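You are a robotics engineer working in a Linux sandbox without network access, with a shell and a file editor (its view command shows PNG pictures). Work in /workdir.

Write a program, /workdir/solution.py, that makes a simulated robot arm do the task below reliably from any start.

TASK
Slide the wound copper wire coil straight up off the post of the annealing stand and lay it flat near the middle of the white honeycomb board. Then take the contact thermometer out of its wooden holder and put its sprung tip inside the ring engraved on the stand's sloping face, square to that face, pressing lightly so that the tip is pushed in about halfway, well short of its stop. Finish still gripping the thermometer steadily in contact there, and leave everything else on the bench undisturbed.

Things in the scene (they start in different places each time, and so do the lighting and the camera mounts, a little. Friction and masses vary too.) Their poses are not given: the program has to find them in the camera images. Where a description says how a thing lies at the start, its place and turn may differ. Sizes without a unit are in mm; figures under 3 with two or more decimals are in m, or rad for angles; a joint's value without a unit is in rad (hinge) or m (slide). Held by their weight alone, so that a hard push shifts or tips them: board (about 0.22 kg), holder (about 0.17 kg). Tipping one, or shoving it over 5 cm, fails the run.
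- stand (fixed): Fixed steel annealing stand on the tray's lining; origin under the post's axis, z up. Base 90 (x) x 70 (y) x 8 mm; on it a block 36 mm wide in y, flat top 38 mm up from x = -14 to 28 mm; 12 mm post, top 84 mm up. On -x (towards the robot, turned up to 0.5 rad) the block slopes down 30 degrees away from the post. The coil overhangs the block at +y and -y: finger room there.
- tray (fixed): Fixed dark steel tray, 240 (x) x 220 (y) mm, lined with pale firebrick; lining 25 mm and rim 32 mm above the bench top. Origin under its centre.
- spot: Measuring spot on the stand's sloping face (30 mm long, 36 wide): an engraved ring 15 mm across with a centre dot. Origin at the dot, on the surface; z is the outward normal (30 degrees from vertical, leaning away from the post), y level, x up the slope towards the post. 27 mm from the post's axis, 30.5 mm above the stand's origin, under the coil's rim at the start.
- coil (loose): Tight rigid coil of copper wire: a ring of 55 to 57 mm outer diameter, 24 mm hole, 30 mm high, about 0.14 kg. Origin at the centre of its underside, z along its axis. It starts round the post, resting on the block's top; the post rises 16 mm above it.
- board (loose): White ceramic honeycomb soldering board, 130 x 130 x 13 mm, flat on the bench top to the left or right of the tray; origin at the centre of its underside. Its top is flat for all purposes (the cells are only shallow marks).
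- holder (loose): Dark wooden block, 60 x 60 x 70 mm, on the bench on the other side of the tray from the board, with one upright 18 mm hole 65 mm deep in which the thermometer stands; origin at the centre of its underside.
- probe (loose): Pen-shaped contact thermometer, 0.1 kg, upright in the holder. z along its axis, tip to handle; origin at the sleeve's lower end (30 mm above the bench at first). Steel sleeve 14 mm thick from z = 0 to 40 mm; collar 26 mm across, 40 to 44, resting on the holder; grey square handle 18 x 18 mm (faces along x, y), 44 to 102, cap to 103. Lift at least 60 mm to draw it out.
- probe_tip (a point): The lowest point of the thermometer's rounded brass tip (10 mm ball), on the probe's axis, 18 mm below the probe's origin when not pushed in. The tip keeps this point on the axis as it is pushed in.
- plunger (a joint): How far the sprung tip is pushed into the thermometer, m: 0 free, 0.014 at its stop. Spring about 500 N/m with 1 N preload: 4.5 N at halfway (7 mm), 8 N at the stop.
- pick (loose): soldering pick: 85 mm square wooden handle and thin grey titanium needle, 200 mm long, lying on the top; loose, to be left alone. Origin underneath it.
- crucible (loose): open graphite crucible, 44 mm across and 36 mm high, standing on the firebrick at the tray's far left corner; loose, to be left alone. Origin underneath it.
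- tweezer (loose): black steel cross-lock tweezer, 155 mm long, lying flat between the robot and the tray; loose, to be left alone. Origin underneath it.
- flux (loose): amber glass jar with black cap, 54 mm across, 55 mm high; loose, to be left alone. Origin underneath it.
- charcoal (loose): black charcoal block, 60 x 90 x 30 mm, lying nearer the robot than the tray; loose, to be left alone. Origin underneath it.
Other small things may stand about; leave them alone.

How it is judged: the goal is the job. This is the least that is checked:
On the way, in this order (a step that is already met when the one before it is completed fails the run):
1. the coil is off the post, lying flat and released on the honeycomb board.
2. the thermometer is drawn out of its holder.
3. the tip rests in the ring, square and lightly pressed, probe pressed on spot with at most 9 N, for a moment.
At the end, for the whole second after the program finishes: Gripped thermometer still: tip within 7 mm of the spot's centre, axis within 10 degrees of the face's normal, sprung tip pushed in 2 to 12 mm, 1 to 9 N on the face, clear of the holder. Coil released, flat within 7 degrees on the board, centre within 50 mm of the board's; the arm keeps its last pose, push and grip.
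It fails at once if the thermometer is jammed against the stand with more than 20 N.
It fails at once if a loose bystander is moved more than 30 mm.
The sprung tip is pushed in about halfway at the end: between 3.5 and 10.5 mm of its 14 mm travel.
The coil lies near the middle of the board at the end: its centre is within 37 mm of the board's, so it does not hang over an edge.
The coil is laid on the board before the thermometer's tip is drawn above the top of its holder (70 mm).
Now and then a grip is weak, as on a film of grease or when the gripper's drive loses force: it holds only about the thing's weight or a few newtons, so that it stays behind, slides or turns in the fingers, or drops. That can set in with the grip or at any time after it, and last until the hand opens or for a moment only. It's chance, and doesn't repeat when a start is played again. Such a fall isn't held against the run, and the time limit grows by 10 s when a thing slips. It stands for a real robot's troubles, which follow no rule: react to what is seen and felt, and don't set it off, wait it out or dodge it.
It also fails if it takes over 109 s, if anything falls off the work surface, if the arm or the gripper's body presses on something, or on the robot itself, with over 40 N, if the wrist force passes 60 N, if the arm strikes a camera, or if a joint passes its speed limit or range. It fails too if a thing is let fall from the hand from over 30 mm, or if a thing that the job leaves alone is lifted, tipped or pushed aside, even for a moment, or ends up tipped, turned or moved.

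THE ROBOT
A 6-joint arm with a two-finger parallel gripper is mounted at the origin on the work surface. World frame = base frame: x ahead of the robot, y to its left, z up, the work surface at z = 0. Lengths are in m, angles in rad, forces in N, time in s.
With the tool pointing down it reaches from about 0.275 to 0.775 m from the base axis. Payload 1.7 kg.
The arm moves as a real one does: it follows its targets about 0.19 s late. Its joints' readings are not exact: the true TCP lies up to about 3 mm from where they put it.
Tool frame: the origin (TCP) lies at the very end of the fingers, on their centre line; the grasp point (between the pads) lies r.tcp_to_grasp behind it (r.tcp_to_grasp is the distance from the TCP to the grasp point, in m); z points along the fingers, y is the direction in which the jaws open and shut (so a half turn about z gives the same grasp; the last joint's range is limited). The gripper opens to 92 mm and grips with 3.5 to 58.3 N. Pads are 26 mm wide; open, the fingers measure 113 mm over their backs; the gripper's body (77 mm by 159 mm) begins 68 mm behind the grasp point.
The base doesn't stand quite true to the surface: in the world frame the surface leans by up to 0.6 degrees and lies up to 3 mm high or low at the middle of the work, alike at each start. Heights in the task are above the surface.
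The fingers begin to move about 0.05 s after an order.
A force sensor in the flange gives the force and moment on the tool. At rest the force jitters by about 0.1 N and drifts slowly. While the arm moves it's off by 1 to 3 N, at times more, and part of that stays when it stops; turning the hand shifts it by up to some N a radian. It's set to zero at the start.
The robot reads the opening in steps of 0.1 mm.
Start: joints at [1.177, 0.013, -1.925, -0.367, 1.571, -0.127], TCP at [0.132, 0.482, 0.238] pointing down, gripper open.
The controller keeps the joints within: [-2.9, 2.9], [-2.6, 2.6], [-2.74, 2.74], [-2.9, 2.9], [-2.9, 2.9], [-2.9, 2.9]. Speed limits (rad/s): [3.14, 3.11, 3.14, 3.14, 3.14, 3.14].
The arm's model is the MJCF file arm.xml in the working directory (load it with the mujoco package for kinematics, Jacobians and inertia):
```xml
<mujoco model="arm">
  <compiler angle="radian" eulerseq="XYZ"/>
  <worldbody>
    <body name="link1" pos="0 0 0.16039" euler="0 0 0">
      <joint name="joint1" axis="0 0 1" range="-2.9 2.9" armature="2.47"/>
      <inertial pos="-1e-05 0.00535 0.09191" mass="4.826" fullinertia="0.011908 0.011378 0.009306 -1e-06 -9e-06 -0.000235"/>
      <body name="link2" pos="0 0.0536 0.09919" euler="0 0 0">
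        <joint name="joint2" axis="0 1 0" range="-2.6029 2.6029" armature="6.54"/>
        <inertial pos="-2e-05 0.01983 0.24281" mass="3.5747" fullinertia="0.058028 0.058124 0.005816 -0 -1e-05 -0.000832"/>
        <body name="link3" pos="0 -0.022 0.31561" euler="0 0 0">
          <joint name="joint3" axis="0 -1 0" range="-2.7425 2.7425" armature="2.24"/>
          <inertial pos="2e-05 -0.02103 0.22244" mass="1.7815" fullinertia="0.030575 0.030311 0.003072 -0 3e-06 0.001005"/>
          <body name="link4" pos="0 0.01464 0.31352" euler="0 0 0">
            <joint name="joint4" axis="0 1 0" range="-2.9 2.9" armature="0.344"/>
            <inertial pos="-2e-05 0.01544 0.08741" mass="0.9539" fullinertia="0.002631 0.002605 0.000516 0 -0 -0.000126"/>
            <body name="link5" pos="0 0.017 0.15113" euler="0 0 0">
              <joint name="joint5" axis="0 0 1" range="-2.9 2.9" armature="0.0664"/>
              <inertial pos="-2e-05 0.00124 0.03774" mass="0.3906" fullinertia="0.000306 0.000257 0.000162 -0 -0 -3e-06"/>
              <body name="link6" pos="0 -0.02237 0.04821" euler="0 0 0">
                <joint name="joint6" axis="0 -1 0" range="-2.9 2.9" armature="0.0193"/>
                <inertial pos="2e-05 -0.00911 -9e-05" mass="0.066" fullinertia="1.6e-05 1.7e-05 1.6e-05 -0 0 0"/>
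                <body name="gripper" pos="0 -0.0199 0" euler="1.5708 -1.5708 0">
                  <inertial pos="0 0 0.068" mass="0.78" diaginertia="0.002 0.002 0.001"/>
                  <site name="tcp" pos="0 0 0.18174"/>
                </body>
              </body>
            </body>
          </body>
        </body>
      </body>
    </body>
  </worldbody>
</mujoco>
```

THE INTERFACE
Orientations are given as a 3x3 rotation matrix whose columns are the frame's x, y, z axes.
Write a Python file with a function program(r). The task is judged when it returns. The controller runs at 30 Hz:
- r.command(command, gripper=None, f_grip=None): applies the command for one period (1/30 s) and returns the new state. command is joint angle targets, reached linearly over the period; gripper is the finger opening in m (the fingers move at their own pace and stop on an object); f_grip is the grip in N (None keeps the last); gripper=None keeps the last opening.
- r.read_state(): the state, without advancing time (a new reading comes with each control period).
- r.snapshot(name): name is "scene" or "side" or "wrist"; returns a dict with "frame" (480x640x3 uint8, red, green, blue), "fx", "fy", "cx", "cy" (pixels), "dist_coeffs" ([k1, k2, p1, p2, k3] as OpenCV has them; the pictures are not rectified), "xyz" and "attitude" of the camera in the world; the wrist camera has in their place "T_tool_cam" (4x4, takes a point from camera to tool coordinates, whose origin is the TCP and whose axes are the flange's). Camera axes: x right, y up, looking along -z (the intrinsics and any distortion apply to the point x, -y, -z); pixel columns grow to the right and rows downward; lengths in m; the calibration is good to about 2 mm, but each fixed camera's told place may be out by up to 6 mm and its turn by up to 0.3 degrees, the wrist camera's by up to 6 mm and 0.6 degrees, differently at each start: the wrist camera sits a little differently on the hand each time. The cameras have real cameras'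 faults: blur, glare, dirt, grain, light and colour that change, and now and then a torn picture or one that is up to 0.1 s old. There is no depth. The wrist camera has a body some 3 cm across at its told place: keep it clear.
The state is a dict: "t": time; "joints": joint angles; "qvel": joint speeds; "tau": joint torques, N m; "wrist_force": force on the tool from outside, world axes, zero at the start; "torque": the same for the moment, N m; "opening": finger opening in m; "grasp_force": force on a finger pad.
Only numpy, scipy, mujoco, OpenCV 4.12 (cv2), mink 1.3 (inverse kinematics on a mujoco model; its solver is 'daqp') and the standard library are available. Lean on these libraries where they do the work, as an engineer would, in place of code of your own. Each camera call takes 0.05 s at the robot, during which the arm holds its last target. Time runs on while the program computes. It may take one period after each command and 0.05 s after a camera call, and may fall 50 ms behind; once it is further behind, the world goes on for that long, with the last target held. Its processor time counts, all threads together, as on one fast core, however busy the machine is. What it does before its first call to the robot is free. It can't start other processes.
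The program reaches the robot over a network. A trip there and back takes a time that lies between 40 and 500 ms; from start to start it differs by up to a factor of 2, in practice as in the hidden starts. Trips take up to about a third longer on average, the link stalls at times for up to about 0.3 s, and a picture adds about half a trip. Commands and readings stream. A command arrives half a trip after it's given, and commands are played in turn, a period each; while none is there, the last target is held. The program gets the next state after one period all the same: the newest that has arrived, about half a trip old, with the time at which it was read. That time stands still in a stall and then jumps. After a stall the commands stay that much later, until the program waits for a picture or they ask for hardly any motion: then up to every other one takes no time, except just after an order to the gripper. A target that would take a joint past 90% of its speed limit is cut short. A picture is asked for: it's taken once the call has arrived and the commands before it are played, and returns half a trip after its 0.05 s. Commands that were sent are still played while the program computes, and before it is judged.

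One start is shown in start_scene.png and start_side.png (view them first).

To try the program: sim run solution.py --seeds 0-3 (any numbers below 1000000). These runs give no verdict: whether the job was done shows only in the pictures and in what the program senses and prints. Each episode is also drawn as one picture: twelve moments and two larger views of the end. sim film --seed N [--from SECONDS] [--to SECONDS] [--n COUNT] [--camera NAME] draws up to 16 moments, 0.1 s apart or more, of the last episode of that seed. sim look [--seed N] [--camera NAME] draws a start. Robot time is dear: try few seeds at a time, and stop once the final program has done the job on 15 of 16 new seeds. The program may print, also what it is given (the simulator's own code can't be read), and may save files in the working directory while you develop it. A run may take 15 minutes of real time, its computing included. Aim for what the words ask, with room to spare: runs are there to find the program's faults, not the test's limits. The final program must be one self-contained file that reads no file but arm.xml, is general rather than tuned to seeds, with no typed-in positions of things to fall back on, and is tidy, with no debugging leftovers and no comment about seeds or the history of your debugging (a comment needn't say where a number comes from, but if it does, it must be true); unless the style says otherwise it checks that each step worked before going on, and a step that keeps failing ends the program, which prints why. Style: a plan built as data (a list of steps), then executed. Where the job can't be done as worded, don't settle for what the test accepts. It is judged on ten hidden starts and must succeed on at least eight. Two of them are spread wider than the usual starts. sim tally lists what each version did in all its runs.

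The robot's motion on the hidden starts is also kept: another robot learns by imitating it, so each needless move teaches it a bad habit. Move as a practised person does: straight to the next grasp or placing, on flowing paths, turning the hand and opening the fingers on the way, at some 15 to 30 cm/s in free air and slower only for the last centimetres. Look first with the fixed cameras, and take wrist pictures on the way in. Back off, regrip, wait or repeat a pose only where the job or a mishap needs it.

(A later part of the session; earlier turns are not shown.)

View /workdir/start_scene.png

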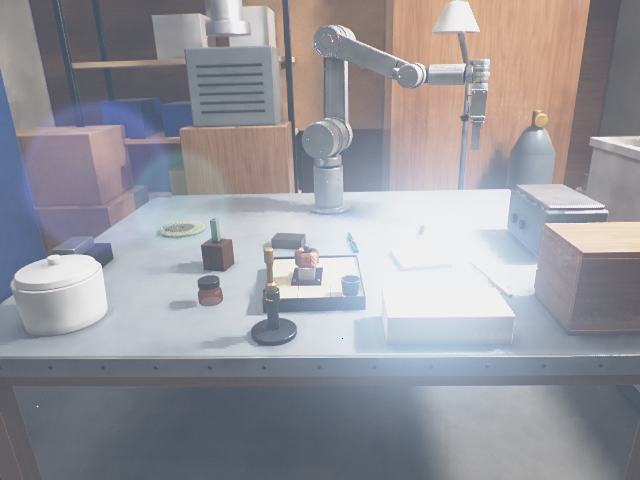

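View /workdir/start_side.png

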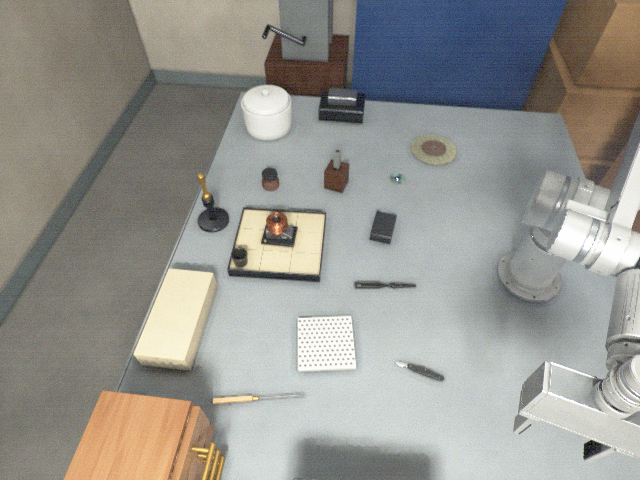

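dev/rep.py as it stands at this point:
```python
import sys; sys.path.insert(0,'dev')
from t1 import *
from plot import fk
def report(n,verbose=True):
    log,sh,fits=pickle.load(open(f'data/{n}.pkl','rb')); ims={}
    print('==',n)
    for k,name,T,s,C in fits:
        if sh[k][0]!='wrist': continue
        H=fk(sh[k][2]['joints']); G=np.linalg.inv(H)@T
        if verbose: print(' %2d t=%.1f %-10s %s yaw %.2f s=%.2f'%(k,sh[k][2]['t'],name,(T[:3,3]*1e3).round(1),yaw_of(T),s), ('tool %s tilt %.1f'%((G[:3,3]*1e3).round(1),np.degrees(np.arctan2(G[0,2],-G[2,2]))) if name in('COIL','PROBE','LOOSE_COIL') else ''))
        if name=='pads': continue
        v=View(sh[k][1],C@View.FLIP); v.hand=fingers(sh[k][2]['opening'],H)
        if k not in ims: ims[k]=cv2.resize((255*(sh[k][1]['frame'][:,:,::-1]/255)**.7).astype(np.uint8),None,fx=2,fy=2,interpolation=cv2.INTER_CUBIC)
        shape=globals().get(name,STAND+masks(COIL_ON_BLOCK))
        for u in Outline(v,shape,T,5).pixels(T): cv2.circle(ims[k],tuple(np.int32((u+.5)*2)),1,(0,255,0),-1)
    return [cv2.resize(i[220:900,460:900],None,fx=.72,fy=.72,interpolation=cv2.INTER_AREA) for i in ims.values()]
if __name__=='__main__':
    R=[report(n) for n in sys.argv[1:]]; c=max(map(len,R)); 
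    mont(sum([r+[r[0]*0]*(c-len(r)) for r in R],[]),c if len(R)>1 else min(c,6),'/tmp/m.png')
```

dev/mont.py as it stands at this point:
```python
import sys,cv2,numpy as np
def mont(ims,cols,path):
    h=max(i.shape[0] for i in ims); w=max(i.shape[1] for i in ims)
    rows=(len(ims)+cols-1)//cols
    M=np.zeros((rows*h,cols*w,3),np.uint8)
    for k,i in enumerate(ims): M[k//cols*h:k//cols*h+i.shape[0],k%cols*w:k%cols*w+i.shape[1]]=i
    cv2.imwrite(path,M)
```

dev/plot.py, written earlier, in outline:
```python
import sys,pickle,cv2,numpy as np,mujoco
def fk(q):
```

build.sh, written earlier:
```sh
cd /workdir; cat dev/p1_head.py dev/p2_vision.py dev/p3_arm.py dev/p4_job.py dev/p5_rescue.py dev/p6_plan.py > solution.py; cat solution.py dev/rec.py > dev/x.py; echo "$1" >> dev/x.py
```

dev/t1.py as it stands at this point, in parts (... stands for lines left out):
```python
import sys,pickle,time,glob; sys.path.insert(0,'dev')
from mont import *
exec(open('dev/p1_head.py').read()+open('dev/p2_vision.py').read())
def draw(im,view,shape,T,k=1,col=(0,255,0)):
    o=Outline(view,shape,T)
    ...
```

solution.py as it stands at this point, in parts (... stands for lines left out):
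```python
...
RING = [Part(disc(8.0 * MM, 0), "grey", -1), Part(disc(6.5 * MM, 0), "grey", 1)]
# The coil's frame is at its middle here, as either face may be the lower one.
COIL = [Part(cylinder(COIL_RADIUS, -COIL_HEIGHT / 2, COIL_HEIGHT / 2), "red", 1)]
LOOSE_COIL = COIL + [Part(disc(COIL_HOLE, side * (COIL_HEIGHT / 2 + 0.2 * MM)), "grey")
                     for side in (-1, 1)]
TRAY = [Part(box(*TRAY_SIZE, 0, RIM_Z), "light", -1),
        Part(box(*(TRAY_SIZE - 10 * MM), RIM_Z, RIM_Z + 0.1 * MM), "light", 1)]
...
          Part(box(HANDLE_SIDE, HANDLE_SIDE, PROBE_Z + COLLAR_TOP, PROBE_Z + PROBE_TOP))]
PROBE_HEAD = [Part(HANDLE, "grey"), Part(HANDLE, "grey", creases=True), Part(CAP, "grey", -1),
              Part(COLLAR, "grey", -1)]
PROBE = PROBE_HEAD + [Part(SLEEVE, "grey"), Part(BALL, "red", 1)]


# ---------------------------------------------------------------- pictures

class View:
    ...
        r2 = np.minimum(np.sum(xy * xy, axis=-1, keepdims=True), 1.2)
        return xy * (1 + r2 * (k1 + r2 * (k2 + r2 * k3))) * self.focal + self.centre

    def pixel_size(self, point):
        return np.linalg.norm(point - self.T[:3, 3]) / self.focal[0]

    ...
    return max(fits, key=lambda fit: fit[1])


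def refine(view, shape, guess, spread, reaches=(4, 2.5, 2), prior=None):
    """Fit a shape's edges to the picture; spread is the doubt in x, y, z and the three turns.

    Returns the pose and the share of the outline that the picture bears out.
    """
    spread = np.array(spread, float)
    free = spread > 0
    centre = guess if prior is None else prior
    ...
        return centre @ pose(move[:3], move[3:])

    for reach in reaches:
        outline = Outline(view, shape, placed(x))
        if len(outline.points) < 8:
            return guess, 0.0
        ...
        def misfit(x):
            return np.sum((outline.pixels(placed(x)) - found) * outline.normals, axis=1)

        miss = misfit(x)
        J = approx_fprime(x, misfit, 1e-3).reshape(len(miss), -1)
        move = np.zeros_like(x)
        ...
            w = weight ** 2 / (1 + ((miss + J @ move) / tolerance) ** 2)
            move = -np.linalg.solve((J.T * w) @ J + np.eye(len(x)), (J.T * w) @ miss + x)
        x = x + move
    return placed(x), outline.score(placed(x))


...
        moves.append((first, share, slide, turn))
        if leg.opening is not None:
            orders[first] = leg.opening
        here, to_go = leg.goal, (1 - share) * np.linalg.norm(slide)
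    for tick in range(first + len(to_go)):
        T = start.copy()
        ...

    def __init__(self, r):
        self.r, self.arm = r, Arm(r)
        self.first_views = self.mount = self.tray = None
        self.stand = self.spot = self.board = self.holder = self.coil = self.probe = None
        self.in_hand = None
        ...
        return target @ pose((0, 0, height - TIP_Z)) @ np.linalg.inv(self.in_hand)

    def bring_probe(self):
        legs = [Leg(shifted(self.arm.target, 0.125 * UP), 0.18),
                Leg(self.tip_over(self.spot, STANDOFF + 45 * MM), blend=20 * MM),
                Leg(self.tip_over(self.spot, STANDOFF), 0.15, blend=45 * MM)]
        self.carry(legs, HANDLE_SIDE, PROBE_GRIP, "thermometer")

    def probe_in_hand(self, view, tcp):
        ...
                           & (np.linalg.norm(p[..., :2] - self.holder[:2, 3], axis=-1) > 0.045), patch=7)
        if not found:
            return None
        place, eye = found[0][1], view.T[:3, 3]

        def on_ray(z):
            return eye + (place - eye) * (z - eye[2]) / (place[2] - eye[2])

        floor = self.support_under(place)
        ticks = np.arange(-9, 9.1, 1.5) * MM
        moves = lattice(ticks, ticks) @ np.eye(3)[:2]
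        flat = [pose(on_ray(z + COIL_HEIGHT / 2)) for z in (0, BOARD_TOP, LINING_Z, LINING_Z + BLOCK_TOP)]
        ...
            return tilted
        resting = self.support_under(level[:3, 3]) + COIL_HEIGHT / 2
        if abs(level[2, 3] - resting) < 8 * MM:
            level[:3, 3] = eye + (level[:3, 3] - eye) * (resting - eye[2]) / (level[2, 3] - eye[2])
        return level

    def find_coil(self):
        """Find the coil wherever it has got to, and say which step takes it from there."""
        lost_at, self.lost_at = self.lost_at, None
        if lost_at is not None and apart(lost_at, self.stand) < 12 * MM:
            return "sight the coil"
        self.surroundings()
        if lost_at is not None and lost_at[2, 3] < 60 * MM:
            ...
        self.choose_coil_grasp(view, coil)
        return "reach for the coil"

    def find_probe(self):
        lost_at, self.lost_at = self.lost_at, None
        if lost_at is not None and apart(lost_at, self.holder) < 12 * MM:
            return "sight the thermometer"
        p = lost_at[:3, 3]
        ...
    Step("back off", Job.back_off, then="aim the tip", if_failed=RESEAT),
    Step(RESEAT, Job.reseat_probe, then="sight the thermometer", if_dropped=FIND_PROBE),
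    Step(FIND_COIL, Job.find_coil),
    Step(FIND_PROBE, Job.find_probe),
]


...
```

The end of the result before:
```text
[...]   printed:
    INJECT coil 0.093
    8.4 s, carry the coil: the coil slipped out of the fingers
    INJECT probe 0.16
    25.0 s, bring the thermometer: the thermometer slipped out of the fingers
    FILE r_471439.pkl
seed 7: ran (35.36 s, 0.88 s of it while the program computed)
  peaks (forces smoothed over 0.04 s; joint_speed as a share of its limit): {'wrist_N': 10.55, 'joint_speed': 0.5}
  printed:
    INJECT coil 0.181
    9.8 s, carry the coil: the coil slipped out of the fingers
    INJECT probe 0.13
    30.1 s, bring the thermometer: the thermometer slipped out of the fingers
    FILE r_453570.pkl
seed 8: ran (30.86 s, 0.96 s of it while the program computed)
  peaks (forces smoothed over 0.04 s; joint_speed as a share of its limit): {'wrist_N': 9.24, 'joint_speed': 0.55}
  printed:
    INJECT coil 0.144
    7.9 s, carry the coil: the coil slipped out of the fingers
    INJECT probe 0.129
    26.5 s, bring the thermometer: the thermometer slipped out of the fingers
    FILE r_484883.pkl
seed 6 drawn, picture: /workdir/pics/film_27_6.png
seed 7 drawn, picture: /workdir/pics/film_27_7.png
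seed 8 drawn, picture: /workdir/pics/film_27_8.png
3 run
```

```bash
cd /workdir; python dev/rep.py b6 b7 b8 | grep -v "LOOSE.*s=0.[0-5]"; python - <<'E'
import sys,pickle; sys.path.insert(0,'dev')
from mont import *
ims=[]
for n in('b6','b7','b8'):
    log,sh,_=pickle.load(open(f'data/{n}.pkl','rb')); ims+=[s[1]['frame'][:,:,::-1] for s in sh[-3:]]
mont(ims,3,'/tmp/m2.png')
E
```

View /tmp/m.png

View /tmp/m2.png

```text
== b6
  2 t=1.5 pads       [ 1.2  2.2 -3.7] yaw 0.00 s=0.93 
  3 t=5.3 stand      [600.6 -99.2  25. ] yaw -0.19 s=0.65 
  3 t=5.3 COIL       [603.6 -96.7  78. ] yaw -0.19 s=0.71 tool [ 0.8  5.2 87.5] tilt 0.0
  3 t=5.3 TRAY       [620.5 -87.9   0. ] yaw -0.09 s=0.79 
  6 t=11.3 LOOSE_COIL [ 547.9 -171.2   51. ] yaw 0.00 s=0.65 tool [ -3.1  -3.6 114.1] tilt 0.0
  6 t=11.3 LOOSE_COIL [ 547.2 -172.    50.7] yaw 2.08 s=0.78 tool [ -3.6  -2.5 114.5] tilt -1.0
  6 t=11.3 LOOSE_COIL [ 545.6 -172.2   49.1] yaw 0.00 s=0.72 tool [ -5.1  -1.9 116.1] tilt 29.1
  6 t=11.3 LOOSE_COIL [ 547.1 -172.    50.5] yaw 1.57 s=0.78 tool [ -3.7  -2.5 114.7] tilt -0.8
  6 t=11.3 LOOSE_COIL [ 548.1 -172.    60. ] yaw 0.00 s=0.66 tool [ -2.7  -2.8 105.1] tilt 22.9
  6 t=11.3 LOOSE_COIL [ 547.8 -171.9   52.2] yaw -0.52 s=0.71 tool [ -3.1  -2.9 113. ] tilt 17.2
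  7 t=16.4 COIL       [ 445.9 -369.3   47.4] yaw 0.20 s=0.70 tool [ 1.   1.  -4.6] tilt -0.0
  7 t=16.4 BOARD      [ 444.9 -373.     3.2] yaw -0.16 s=0.96 
  8 t=17.8 COIL       [ 444.6 -374.4   33.8] yaw -0.16 s=0.88 tool [ 0.2  2.  -0.6] tilt 0.0
  9 t=21.5 HOLDER     [525.8 191.4  -2.4] yaw -0.09 s=0.51 
  9 t=21.5 PROBE_HEAD [526.2 191.6  27.6] yaw -0.07 s=0.57 
== b7
  2 t=2.1 pads       [ 0.9 -1.  -0.8] yaw 0.00 s=0.93 
  3 t=6.0 stand      [506.6 -66.9  25. ] yaw 0.22 s=0.75 
  3 t=6.0 COIL       [505.9 -66.4  78. ] yaw 0.22 s=0.78 tool [-2.   4.5 87.3] tilt 0.0
  3 t=6.0 TRAY       [541.1 -43.4   0. ] yaw -0.06 s=0.84 
  6 t=14.0 LOOSE_COIL [ 419.8 -177.8   24.1] yaw 0.00 s=0.93 tool [  4.4  11.8 140.9] tilt -0.0
  6 t=14.0 LOOSE_COIL [ 419.9 -177.6   25.7] yaw -0.01 s=0.93 tool [  4.5  11.5 139.4] tilt 5.4
  6 t=14.0 LOOSE_COIL [ 420.1 -177.7   26.9] yaw -0.00 s=0.93 tool [  4.7  11.6 138.2] tilt 6.2
  6 t=14.0 LOOSE_COIL [ 417.8 -178.6   26.5] yaw 0.52 s=0.88 tool [  2.9  13.3 138.6] tilt 16.5
  6 t=14.0 LOOSE_COIL [ 418.2 -176.1   29.1] yaw -0.52 s=0.85 tool [  2.3  10.8 135.9] tilt 21.8
  6 t=14.0 LOOSE_COIL [ 419.3 -174.4   28.2] yaw -1.05 s=0.85 tool [  2.8   8.8 136.9] tilt 18.5
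  7 t=19.6 COIL       [ 402.2 -301.9   38.9] yaw 0.60 s=0.92 tool [-2.8  0.6  2.1] tilt 0.0
  7 t=19.6 BOARD      [ 400.1 -313.6    2.8] yaw -0.24 s=0.94 
  8 t=22.2 COIL       [ 401.8 -314.5   32. ] yaw -0.24 s=0.94 tool [-2.   1.7  0.7] tilt 0.0
  9 t=26.2 HOLDER     [424.6 263.7  -3.6] yaw 0.18 s=0.86 
  9 t=26.2 PROBE_HEAD [425.6 264.7  26.4] yaw 0.39 s=0.79 
== b8
  2 t=1.2 pads       [-0.2 -1.5 -0.7] yaw 0.01 s=0.90 
  3 t=4.6 stand      [566.9  50.2  25. ] yaw -0.04 s=0.61 
  3 t=4.6 COIL       [566.5  49.6  78. ] yaw -0.04 s=0.86 tool [ 3.7 -3.9 87.8] tilt 0.1
  3 t=4.6 TRAY       [550.7  55.3   0. ] yaw 0.06 s=0.80 
  6 t=11.3 LOOSE_COIL [524.7 -84.7  29.4] yaw 0.00 s=0.95 tool [  5.3   3.6 135.5] tilt -0.0
  6 t=11.3 LOOSE_COIL [523.5 -85.7  33.1] yaw 0.01 s=0.89 tool [  4.3   4.9 131.8] tilt 15.7
  6 t=11.3 LOOSE_COIL [522.7 -83.4  30.6] yaw -0.52 s=0.87 tool [  3.2   2.7 134.4] tilt 18.3
  6 t=11.3 LOOSE_COIL [523.2 -85.8  32.3] yaw 0.01 s=0.89 tool [  4.    4.9 132.6] tilt 16.0
  6 t=11.3 LOOSE_COIL [524.1 -86.1  33. ] yaw 0.52 s=0.88 tool [  5.    5.1 131.9] tilt 12.7
  6 t=11.3 LOOSE_COIL [524.6 -85.1  30.8] yaw 0.52 s=0.93 tool [  5.3   4.1 134.1] tilt 5.0
  7 t=16.9 COIL       [ 502.2 -291.    31.6] yaw -1.41 s=0.89 tool [ 0.9  0.7 10.6] tilt 0.0
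  7 t=16.9 BOARD      [ 507.7 -284.8    2.1] yaw 0.08 s=0.98 
  8 t=19.1 COIL       [ 510.  -286.6   32.8] yaw 0.08 s=0.90 tool [ 2.5 -0.7  5.1] tilt 0.1
  9 t=22.9 HOLDER     [425.9 330.6  -3.7] yaw -0.16 s=0.86 
  9 t=22.9 PROBE_HEAD [426.8 331.1  26.3] yaw -0.18 s=0.70
```

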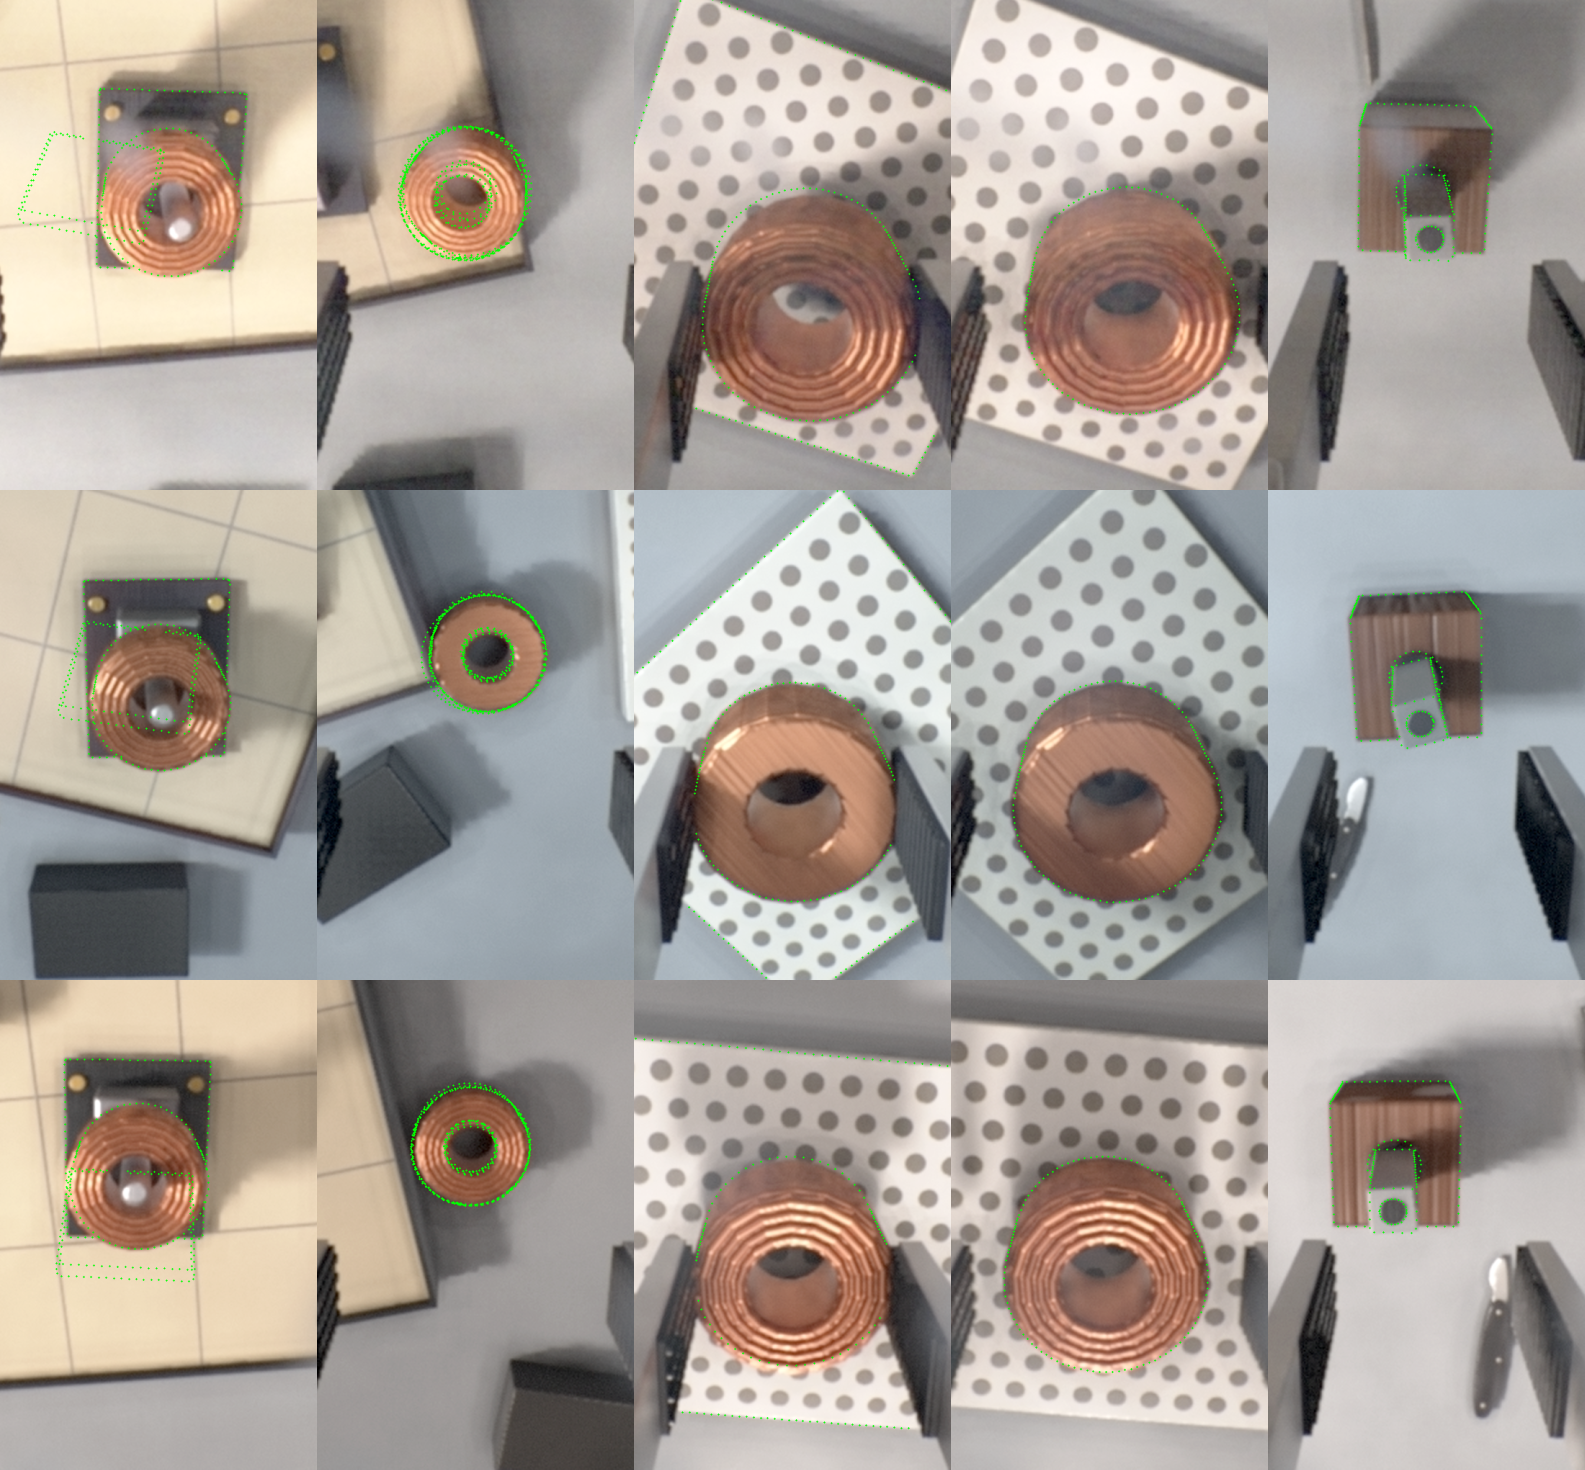

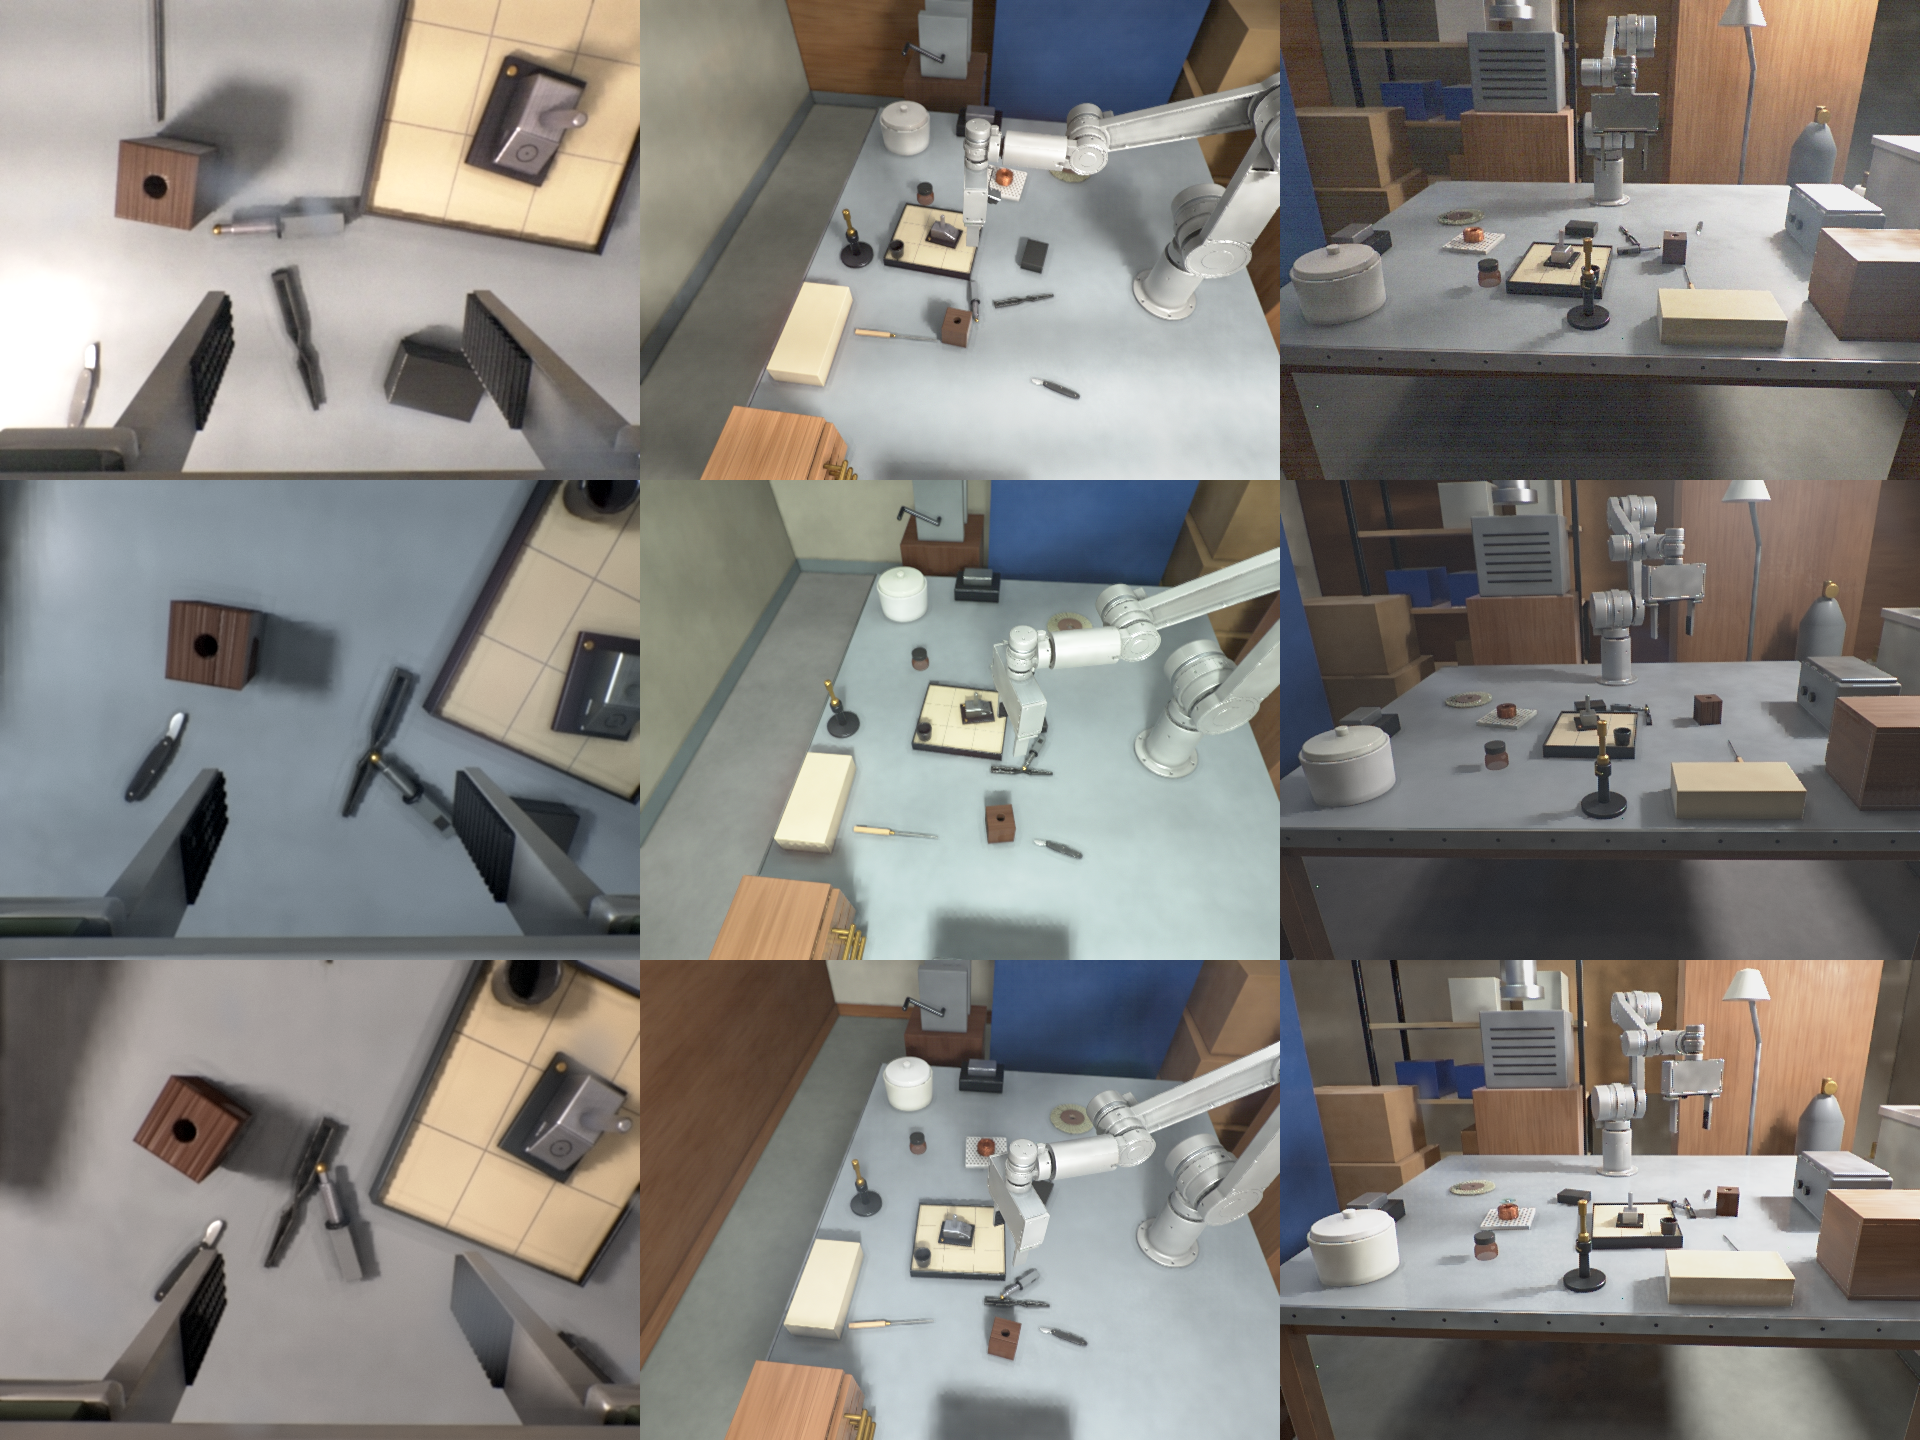

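```bash
cd /workdir; python - <<'E'
s=open('dev/p2_vision.py').read()
s=s.replace('''LOOSE_COIL = COIL + [Part(disc(COIL_HOLE, side * (COIL_HEIGHT / 2 + 0.2 * MM)), "grey")
                     for side in (-1, 1)]''','''# From further off its colour spreads over the background, so that it looks a little larger.
LOOSE_COIL = [Part(cylinder(28.4 * MM, -15.4 * MM, 15.4 * MM), "red", 1),
              Part(disc(COIL_HOLE, -15.6 * MM), "grey"), Part(disc(COIL_HOLE, 15.6 * MM), "grey")]''')
s=s.replace('''Part(BALL, "red", 1)]
''','''Part(BALL, "red", 1)]
LYING_PROBE = [Part(HANDLE, "light"), Part(COLLAR, "light", -1), Part(SLEEVE, "light"),
               Part(BALL, "yellow", 1)]
''')
s=s.replace('''    def pixel_size(self''','''    def point_at(self, uv, z):
        """The point at height z that is seen at a pixel."""
        K = np.array([[self.focal[0], 0, self.centre[0]], [0, self.focal[1], self.centre[1]], [0, 0, 1]])
        xy = cv2.undistortPoints(np.array([[uv]], float), K, self.distortion)[0, 0]
        ray = self.T[:3, :3] @ np.r_[xy, 1.0]
        return self.T[:3, 3] + ray * (z - self.T[2, 3]) / ray[2]

    def pixel_size(self''')
s=s.replace('''def refine(view, shape, guess, spread, reaches=(4, 2.5, 2), prior=None):
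    """Fit a shape's edges to the picture; spread is the doubt in x, y, z and the three turns.

    Returns the pose and the share of the outline that the picture bears out.
    """
''','''def refine(view, shape, guess, spread, reaches=(4, 2.5, 2), prior=None, others=()):
    """Fit a shape's edges to a view (and to others of it); spread is the doubt in x, y, z and
    the three turns. Returns the pose and the share of the outline that the view bears out."""
''')
a=s.index("        outline = Outline(view, shape, placed(x))"); b=s.index("        miss = misfit(x)")
s=s[:a]+'''        outlines = [Outline(v, shape, placed(x)) for v in (view, *others)]
        if min(len(outline.points) for outline in outlines) < 8:
            return guess, 0.0
        found, weight = map(np.concatenate, zip(*(outline.snap(placed(x), reach) for outline in outlines)))
        normals = np.vstack([outline.normals for outline in outlines])

        def misfit(x):
            T = placed(x)
            return np.sum((np.vstack([outline.pixels(T) for outline in outlines]) - found) * normals, axis=1)

'''+s[b:]
s=s.replace("return placed(x), outline.score(placed(x))","return placed(x), outlines[0].score(placed(x))")
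open('dev/p2_vision.py','w').write(s)

s=open('dev/p3_arm.py').read()
s=s.replace("here, to_go = leg.goal, (1 - share) * np.linalg.norm(slide)","here, to_go = leg.goal, (1 - share) * max(np.linalg.norm(slide), 0.1 * np.linalg.norm(turn))")
open('dev/p3_arm.py','w').write(s)

s=open('dev/p5_rescue.py').read()
s=s.replace("< 8 * MM:\n            level[:3, 3] = eye + (level[:3, 3] - eye) * (resting - eye[2]) / (level[2, 3] - eye[2])","< 12 * MM:\n            level[:3, 3] = view.point_at(view.project(level[:3, 3]), resting)")
s=s.replace('''        place, eye = found[0][1], view.T[:3, 3]

        def on_ray(z):
            return eye + (place - eye) * (z - eye[2]) / (place[2] - eye[2])

        floor = self.support_under(place)
''','''        pixel, floor = view.project(found[0][1]), self.support_under(found[0][1])
''').replace("on_ray(","view.point_at(pixel, ")
a=s.index("    def find_probe")
s=s[:a]+'''    def lying_probe(self, view):
        """The pose of a thermometer lying anywhere in a view, found by its brass ball, or None."""
        brass = view.channels["red"] + view.channels["yellow"]
        brass = cv2.GaussianBlur(brass, (0, 0), 2.5) - cv2.GaussianBlur(brass, (0, 0), 7)
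        brass[420:] = 0
        peaks = np.argwhere((brass == maximum_filter(brass, 15)) & (brass > 0.03))
        lying = pitched(-np.pi / 2) @ pose((0, 0, -TIP_Z - BALL_RADIUS))
        guesses = []
        for row, column in sorted(peaks, key=lambda p: -brass[tuple(p)])[:14]:
            ball = view.point_at((column, row), self.support_under(view.point_at((column, row), 0.02)) + 14 * MM)
            for sector in np.arange(12) * np.pi / 6:
                outline = Outline(view, LYING_PROBE, upright(ball, sector) @ lying, pixels=5)
                poses = [upright(ball, sector + turn) @ lying for turn in np.arange(-0.25, 0.26, 0.025)]
                if len(outline.points) > 30:
                    scores = outline.response(np.stack([outline.pixels(T) for T in poses], 1))[1].mean(0)
                    guesses.append((poses[scores.argmax()], scores.max()))
        guesses = sorted(guesses, key=lambda guess: -guess[1])[:8]
        probe, seen = best_fit([(None, 0.0)] + [
            refine(view, LYING_PROBE, T, (4 * MM, 4 * MM, 4 * MM, 0.05, 0.05, 0), (6, 4, 2)) for T, _ in guesses])
        return probe if seen > 0.45 else None

    def find_probe(self):
        """Find the thermometer wherever it has got to, and say which step takes it from there."""
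        lost_at, self.lost_at = self.lost_at, None
        if lost_at is not None and apart(lost_at, self.holder) < 12 * MM and lost_at[2, 3] > HOLDER_TOP:
            return "sight the thermometer"
        self.surroundings()
        place = (self.holder if lost_at is None else lost_at)[:3, 3]
        for offset in ((-0.03, 0), (-0.13, 0), (0.07, 0.1), (0.07, -0.1)):
            over = apply(upright(place, bearing(place)), (*offset, 0))
            over[:2] *= np.clip(np.hypot(*over[:2]), 0.32, 0.72) / np.hypot(*over[:2])
            self.travel(hand_down((*over[:2], 0.22), bearing(over)), WIDE_OPEN)
            self.overview, _ = self.look(0.4)
            self.probe = self.lying_probe(self.overview)
            if self.probe is not None:
                return "pick up the thermometer"
        raise Mishap("the thermometer is nowhere to be seen")

    def lying_grasp(self, lean):
        """The tool pose for the lying thermometer's handle, leaning back from its tip."""
        handle = apply(self.probe, (0, 0, 61 * MM))
        axis, outward = -self.probe[:3, 2], bearing(handle) - 0.1
        yaw = outward + np.clip(nearest_turn(bearing(axis), outward, 2 * np.pi) - outward, -2.75, 2.75)
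        grasp = upright(handle, yaw) @ pitched(-lean) @ hand_down((0, 0, -1 * MM), 0)
        probe = upright(handle, yaw) @ pitched(-np.pi / 2 - np.arcsin(axis[2])) @ pose((0, 0, -61 * MM))
        self.in_hand = np.linalg.inv(grasp) @ probe
        return grasp, yaw

    def pick_up_probe(self):
        """Bring the fingers round the lying handle, slanted so that the tip can still be aimed."""
        def find(view, _):
            probe = matches(view, LYING_PROBE, [self.probe @ pitched(k * 0.1) for k in range(-3, 4)],
                            lattice(*[np.arange(-12, 13) * MM] * 2) @ self.probe[:3, :2].T)[0]
            probe, seen = refine(view, LYING_PROBE, probe, (5 * MM,) * 3 + (0.1, 0.1, 0), (8, 5, 3, 2),
                                 others=[self.overview])
            return probe if seen > 0.3 else None

        arm, opening = self.arm, 42 * MM
        lean = min((0.78, 0.55, 0.35), key=lambda lean: 4 * (0.78 - lean) + self.obstruction(
            self.overview, shifted(self.lying_grasp(lean)[0], 3 * MM * UP), opening))
        grasp, yaw = self.lying_grasp(lean)
        self.lost_at = grasp
        arm.move([Leg(hand_down((*grasp[:2, 3], COIL_VIEW), yaw), opening=opening),
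                  Leg(shifted(grasp, 70 * MM * UP), 0.15, blend=40 * MM)])
        self.probe = self.measure(find, "the fallen thermometer")
        grasp, _ = self.lying_grasp(lean)
        rest = arm.force()[2]

        def touched():
            return arm.force()[2] > rest + 3

        arm.move([Leg(shifted(grasp, 40 * MM * UP), 0.1), Leg(shifted(grasp, 8 * MM * UP), 0.06, 15 * MM)], touched)
        if arm.creep(-UP, 8 * MM, 0.012, 3 * MM, touched):
            stopped = arm.tcp()[2, 3] + 1.5 * MM
            arm.move([Leg(at_height(arm.target, stopped), 0.05)])
            require(stopped < grasp[2, 3] + 9 * MM, "the fingers met something on the way in")
            self.in_hand = np.linalg.inv(arm.target) @ grasp @ self.in_hand
        arm.hold(0.2)

'''
open('dev/p5_rescue.py','w').write(s)
s=open('dev/p6_plan.py').read()
s=s.replace("    Step(FIND_PROBE, Job.find_probe),\n",'''    Step(FIND_PROBE, Job.find_probe, if_failed="sight the thermometer"),
    Step("pick up the thermometer", Job.pick_up_probe, then="grip the thermometer", if_failed=FIND_PROBE),
''')
open('dev/p6_plan.py','w').write(s)
s=open('dev/p4_job.py').read()
s=s.replace('''        legs = [Leg(shifted(self.arm.target, 0.125 * UP), 0.18),
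                Leg(self.tip_over(self.spot, STANDOFF + 45 * MM), blend=20 * MM),
                Leg(self.tip_over(self.spot, STANDOFF), 0.15, blend=45 * MM)]
''','''        top = at_height(self.arm.target, self.holder[2, 3] + 0.205)
        legs = [Leg(top, 0.18)]
        if top[:3, 0] @ unit(top[:3, 3] * [1, 1, 0]) < -0.1:
            # Unwind first: the shortest turn could run the last joint into its limit.
            legs.append(Leg(hand_down(top[:3, 3], bearing(top[:3, 3])), blend=40 * MM))
        legs += [Leg(self.tip_over(self.spot, STANDOFF + 45 * MM), blend=20 * MM),
                 Leg(self.tip_over(self.spot, STANDOFF), 0.15, blend=45 * MM)]
''')
s=s.replace("self.first_views = self.mount = self.tray = None","self.first_views = self.overview = self.mount = self.tray = None")
open('dev/p4_job.py','w').write(s)
E
sh dev/build.sh; cat > dev/t6.py <<'E'
import sys,time,pickle; sys.path.insert(0,'dev')
from mont import *
from plot import fk
exec(open('solution.py').read())
_r=refine
def refine(*a,**k):
    T,s=_r(*a,**k)
    if a[1] is LYING_PROBE: print('   ',(T[:3,3]*1e3).round(),T[:3,2].round(2),round(s,2))
    return T,s
ims=[]
for n,kk in [a.split(':') for a in sys.argv[1:]]:
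    log,sh,fits=pickle.load(open(f'data/{n}.pkl','rb')); kk=int(kk)
    j=Job.__new__(Job); j.tray=None; j.first_views=[View(sh[0][1])]
    F={nm:T for k,nm,T,s,C in fits}; j.stand,j.board,j.holder=F['stand'],F['BOARD'],F['HOLDER']; j.surroundings()
    mount=np.linalg.inv(F['pads'])@np.array(sh[2][1]['T_tool_cam']); H=fk(sh[kk][2]['joints'])
    v=View(sh[kk][1],H@mount); v.hand=fingers(sh[kk][2]['opening'],H); t=time.time(); T=j.lying_probe(v); print(n,time.time()-t)
    im=cv2.resize(sh[kk][1]['frame'][:,:,::-1],None,fx=1.5,fy=1.5)
    if T is not None:
        for u in Outline(v,LYING_PROBE,T).pixels(T): cv2.circle(im,tuple(np.int32((u+.5)*1.5)),1,(0,255,0),-1)
    ims.append(im)
mont(ims,2,'/tmp/m.png')
E
python dev/t6.py b6:-3 b7:-3 b8:-3 b7:6
```

View /tmp/m.png

```text
    [477. 141.  15.] [ 0.16 -0.98 -0.07] 0.52
    [635. -86.  36.] [-0.22 -0.97  0.01] 0.39
    [482. 142.  14.] [ 0.28 -0.96 -0.07] 0.39
    [649. -71.  38.] [ 0.96  0.27 -0.02] 0.38
    [647. -67.  38.] [ 0.8   0.6  -0.02] 0.29
    [635. -86.  36.] [-0.23 -0.97  0.01] 0.39
    [625. -72.  40.] [-0.99  0.16 -0.01] 0.39
    [530.  23.  37.] [ 1.    0.06 -0.  ] 0.37
b6 1.252455711364746
    [361.  81.   9.] [-0.4  -0.92  0.01] 0.77
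    [537. -42.  39.] [ 0.34 -0.94  0.  ] 0.57
    [364.  81.  10.] [-0.2  -0.98  0.02] 0.58
    [378.  94.  11.] [ 1.    0.02 -0.01] 0.52
    [545. -32.  38.] [ 0.97 -0.24  0.02] 0.31
    [353.  93.  10.] [-1.   -0.01 -0.01] 0.42
    [531. -42.  38.] [-0.08 -1.    0.01] 0.39
    [378.  96.  11.] [ 0.96  0.27 -0.02] 0.38
b7 0.9850077629089355
    [424. 209.  13.] [-0.73 -0.68  0.03] 0.69
    [420. 217.   5.] [-1.   -0.   -0.09] 0.65
    [427. 207.  15.] [-0.61 -0.79  0.08] 0.54
    [598.  69.  39.] [-0.11 -0.99  0.02] 0.39
    [606.  91.  38.] [ 0.58  0.81 -0.02] 0.39
    [434. 206.   9.] [ 0.08 -1.    0.01] 0.39
    [587.  83.  39.] [-1.    0.05 -0.  ] 0.39
    [607.  91.  40.] [ 0.71  0.7  -0.02] 0.35
b8 1.0237314701080322
    [ 409. -190.   17.] [-0.12  0.99  0.03] 0.42
    [420. 116.  12.] [-0.94 -0.34 -0.05] 0.38
    [ 417. -190.   13.] [0.05 1.   0.02] 0.37
    [ 440. -154.   13.] [ 1.    0.01 -0.01] 0.4
    [ 403. -183.   13.] [0.87 0.48 0.04] 0.34
    [414. 117.  11.] [-0.8  -0.6   0.01] 0.36
    [ 403. -189.   17.] [-0.03  1.    0.04] 0.38
    [ 411. -189.   16.] [ 0.44  0.9  -0.03] 0.31
b7 1.2351837158203125
```

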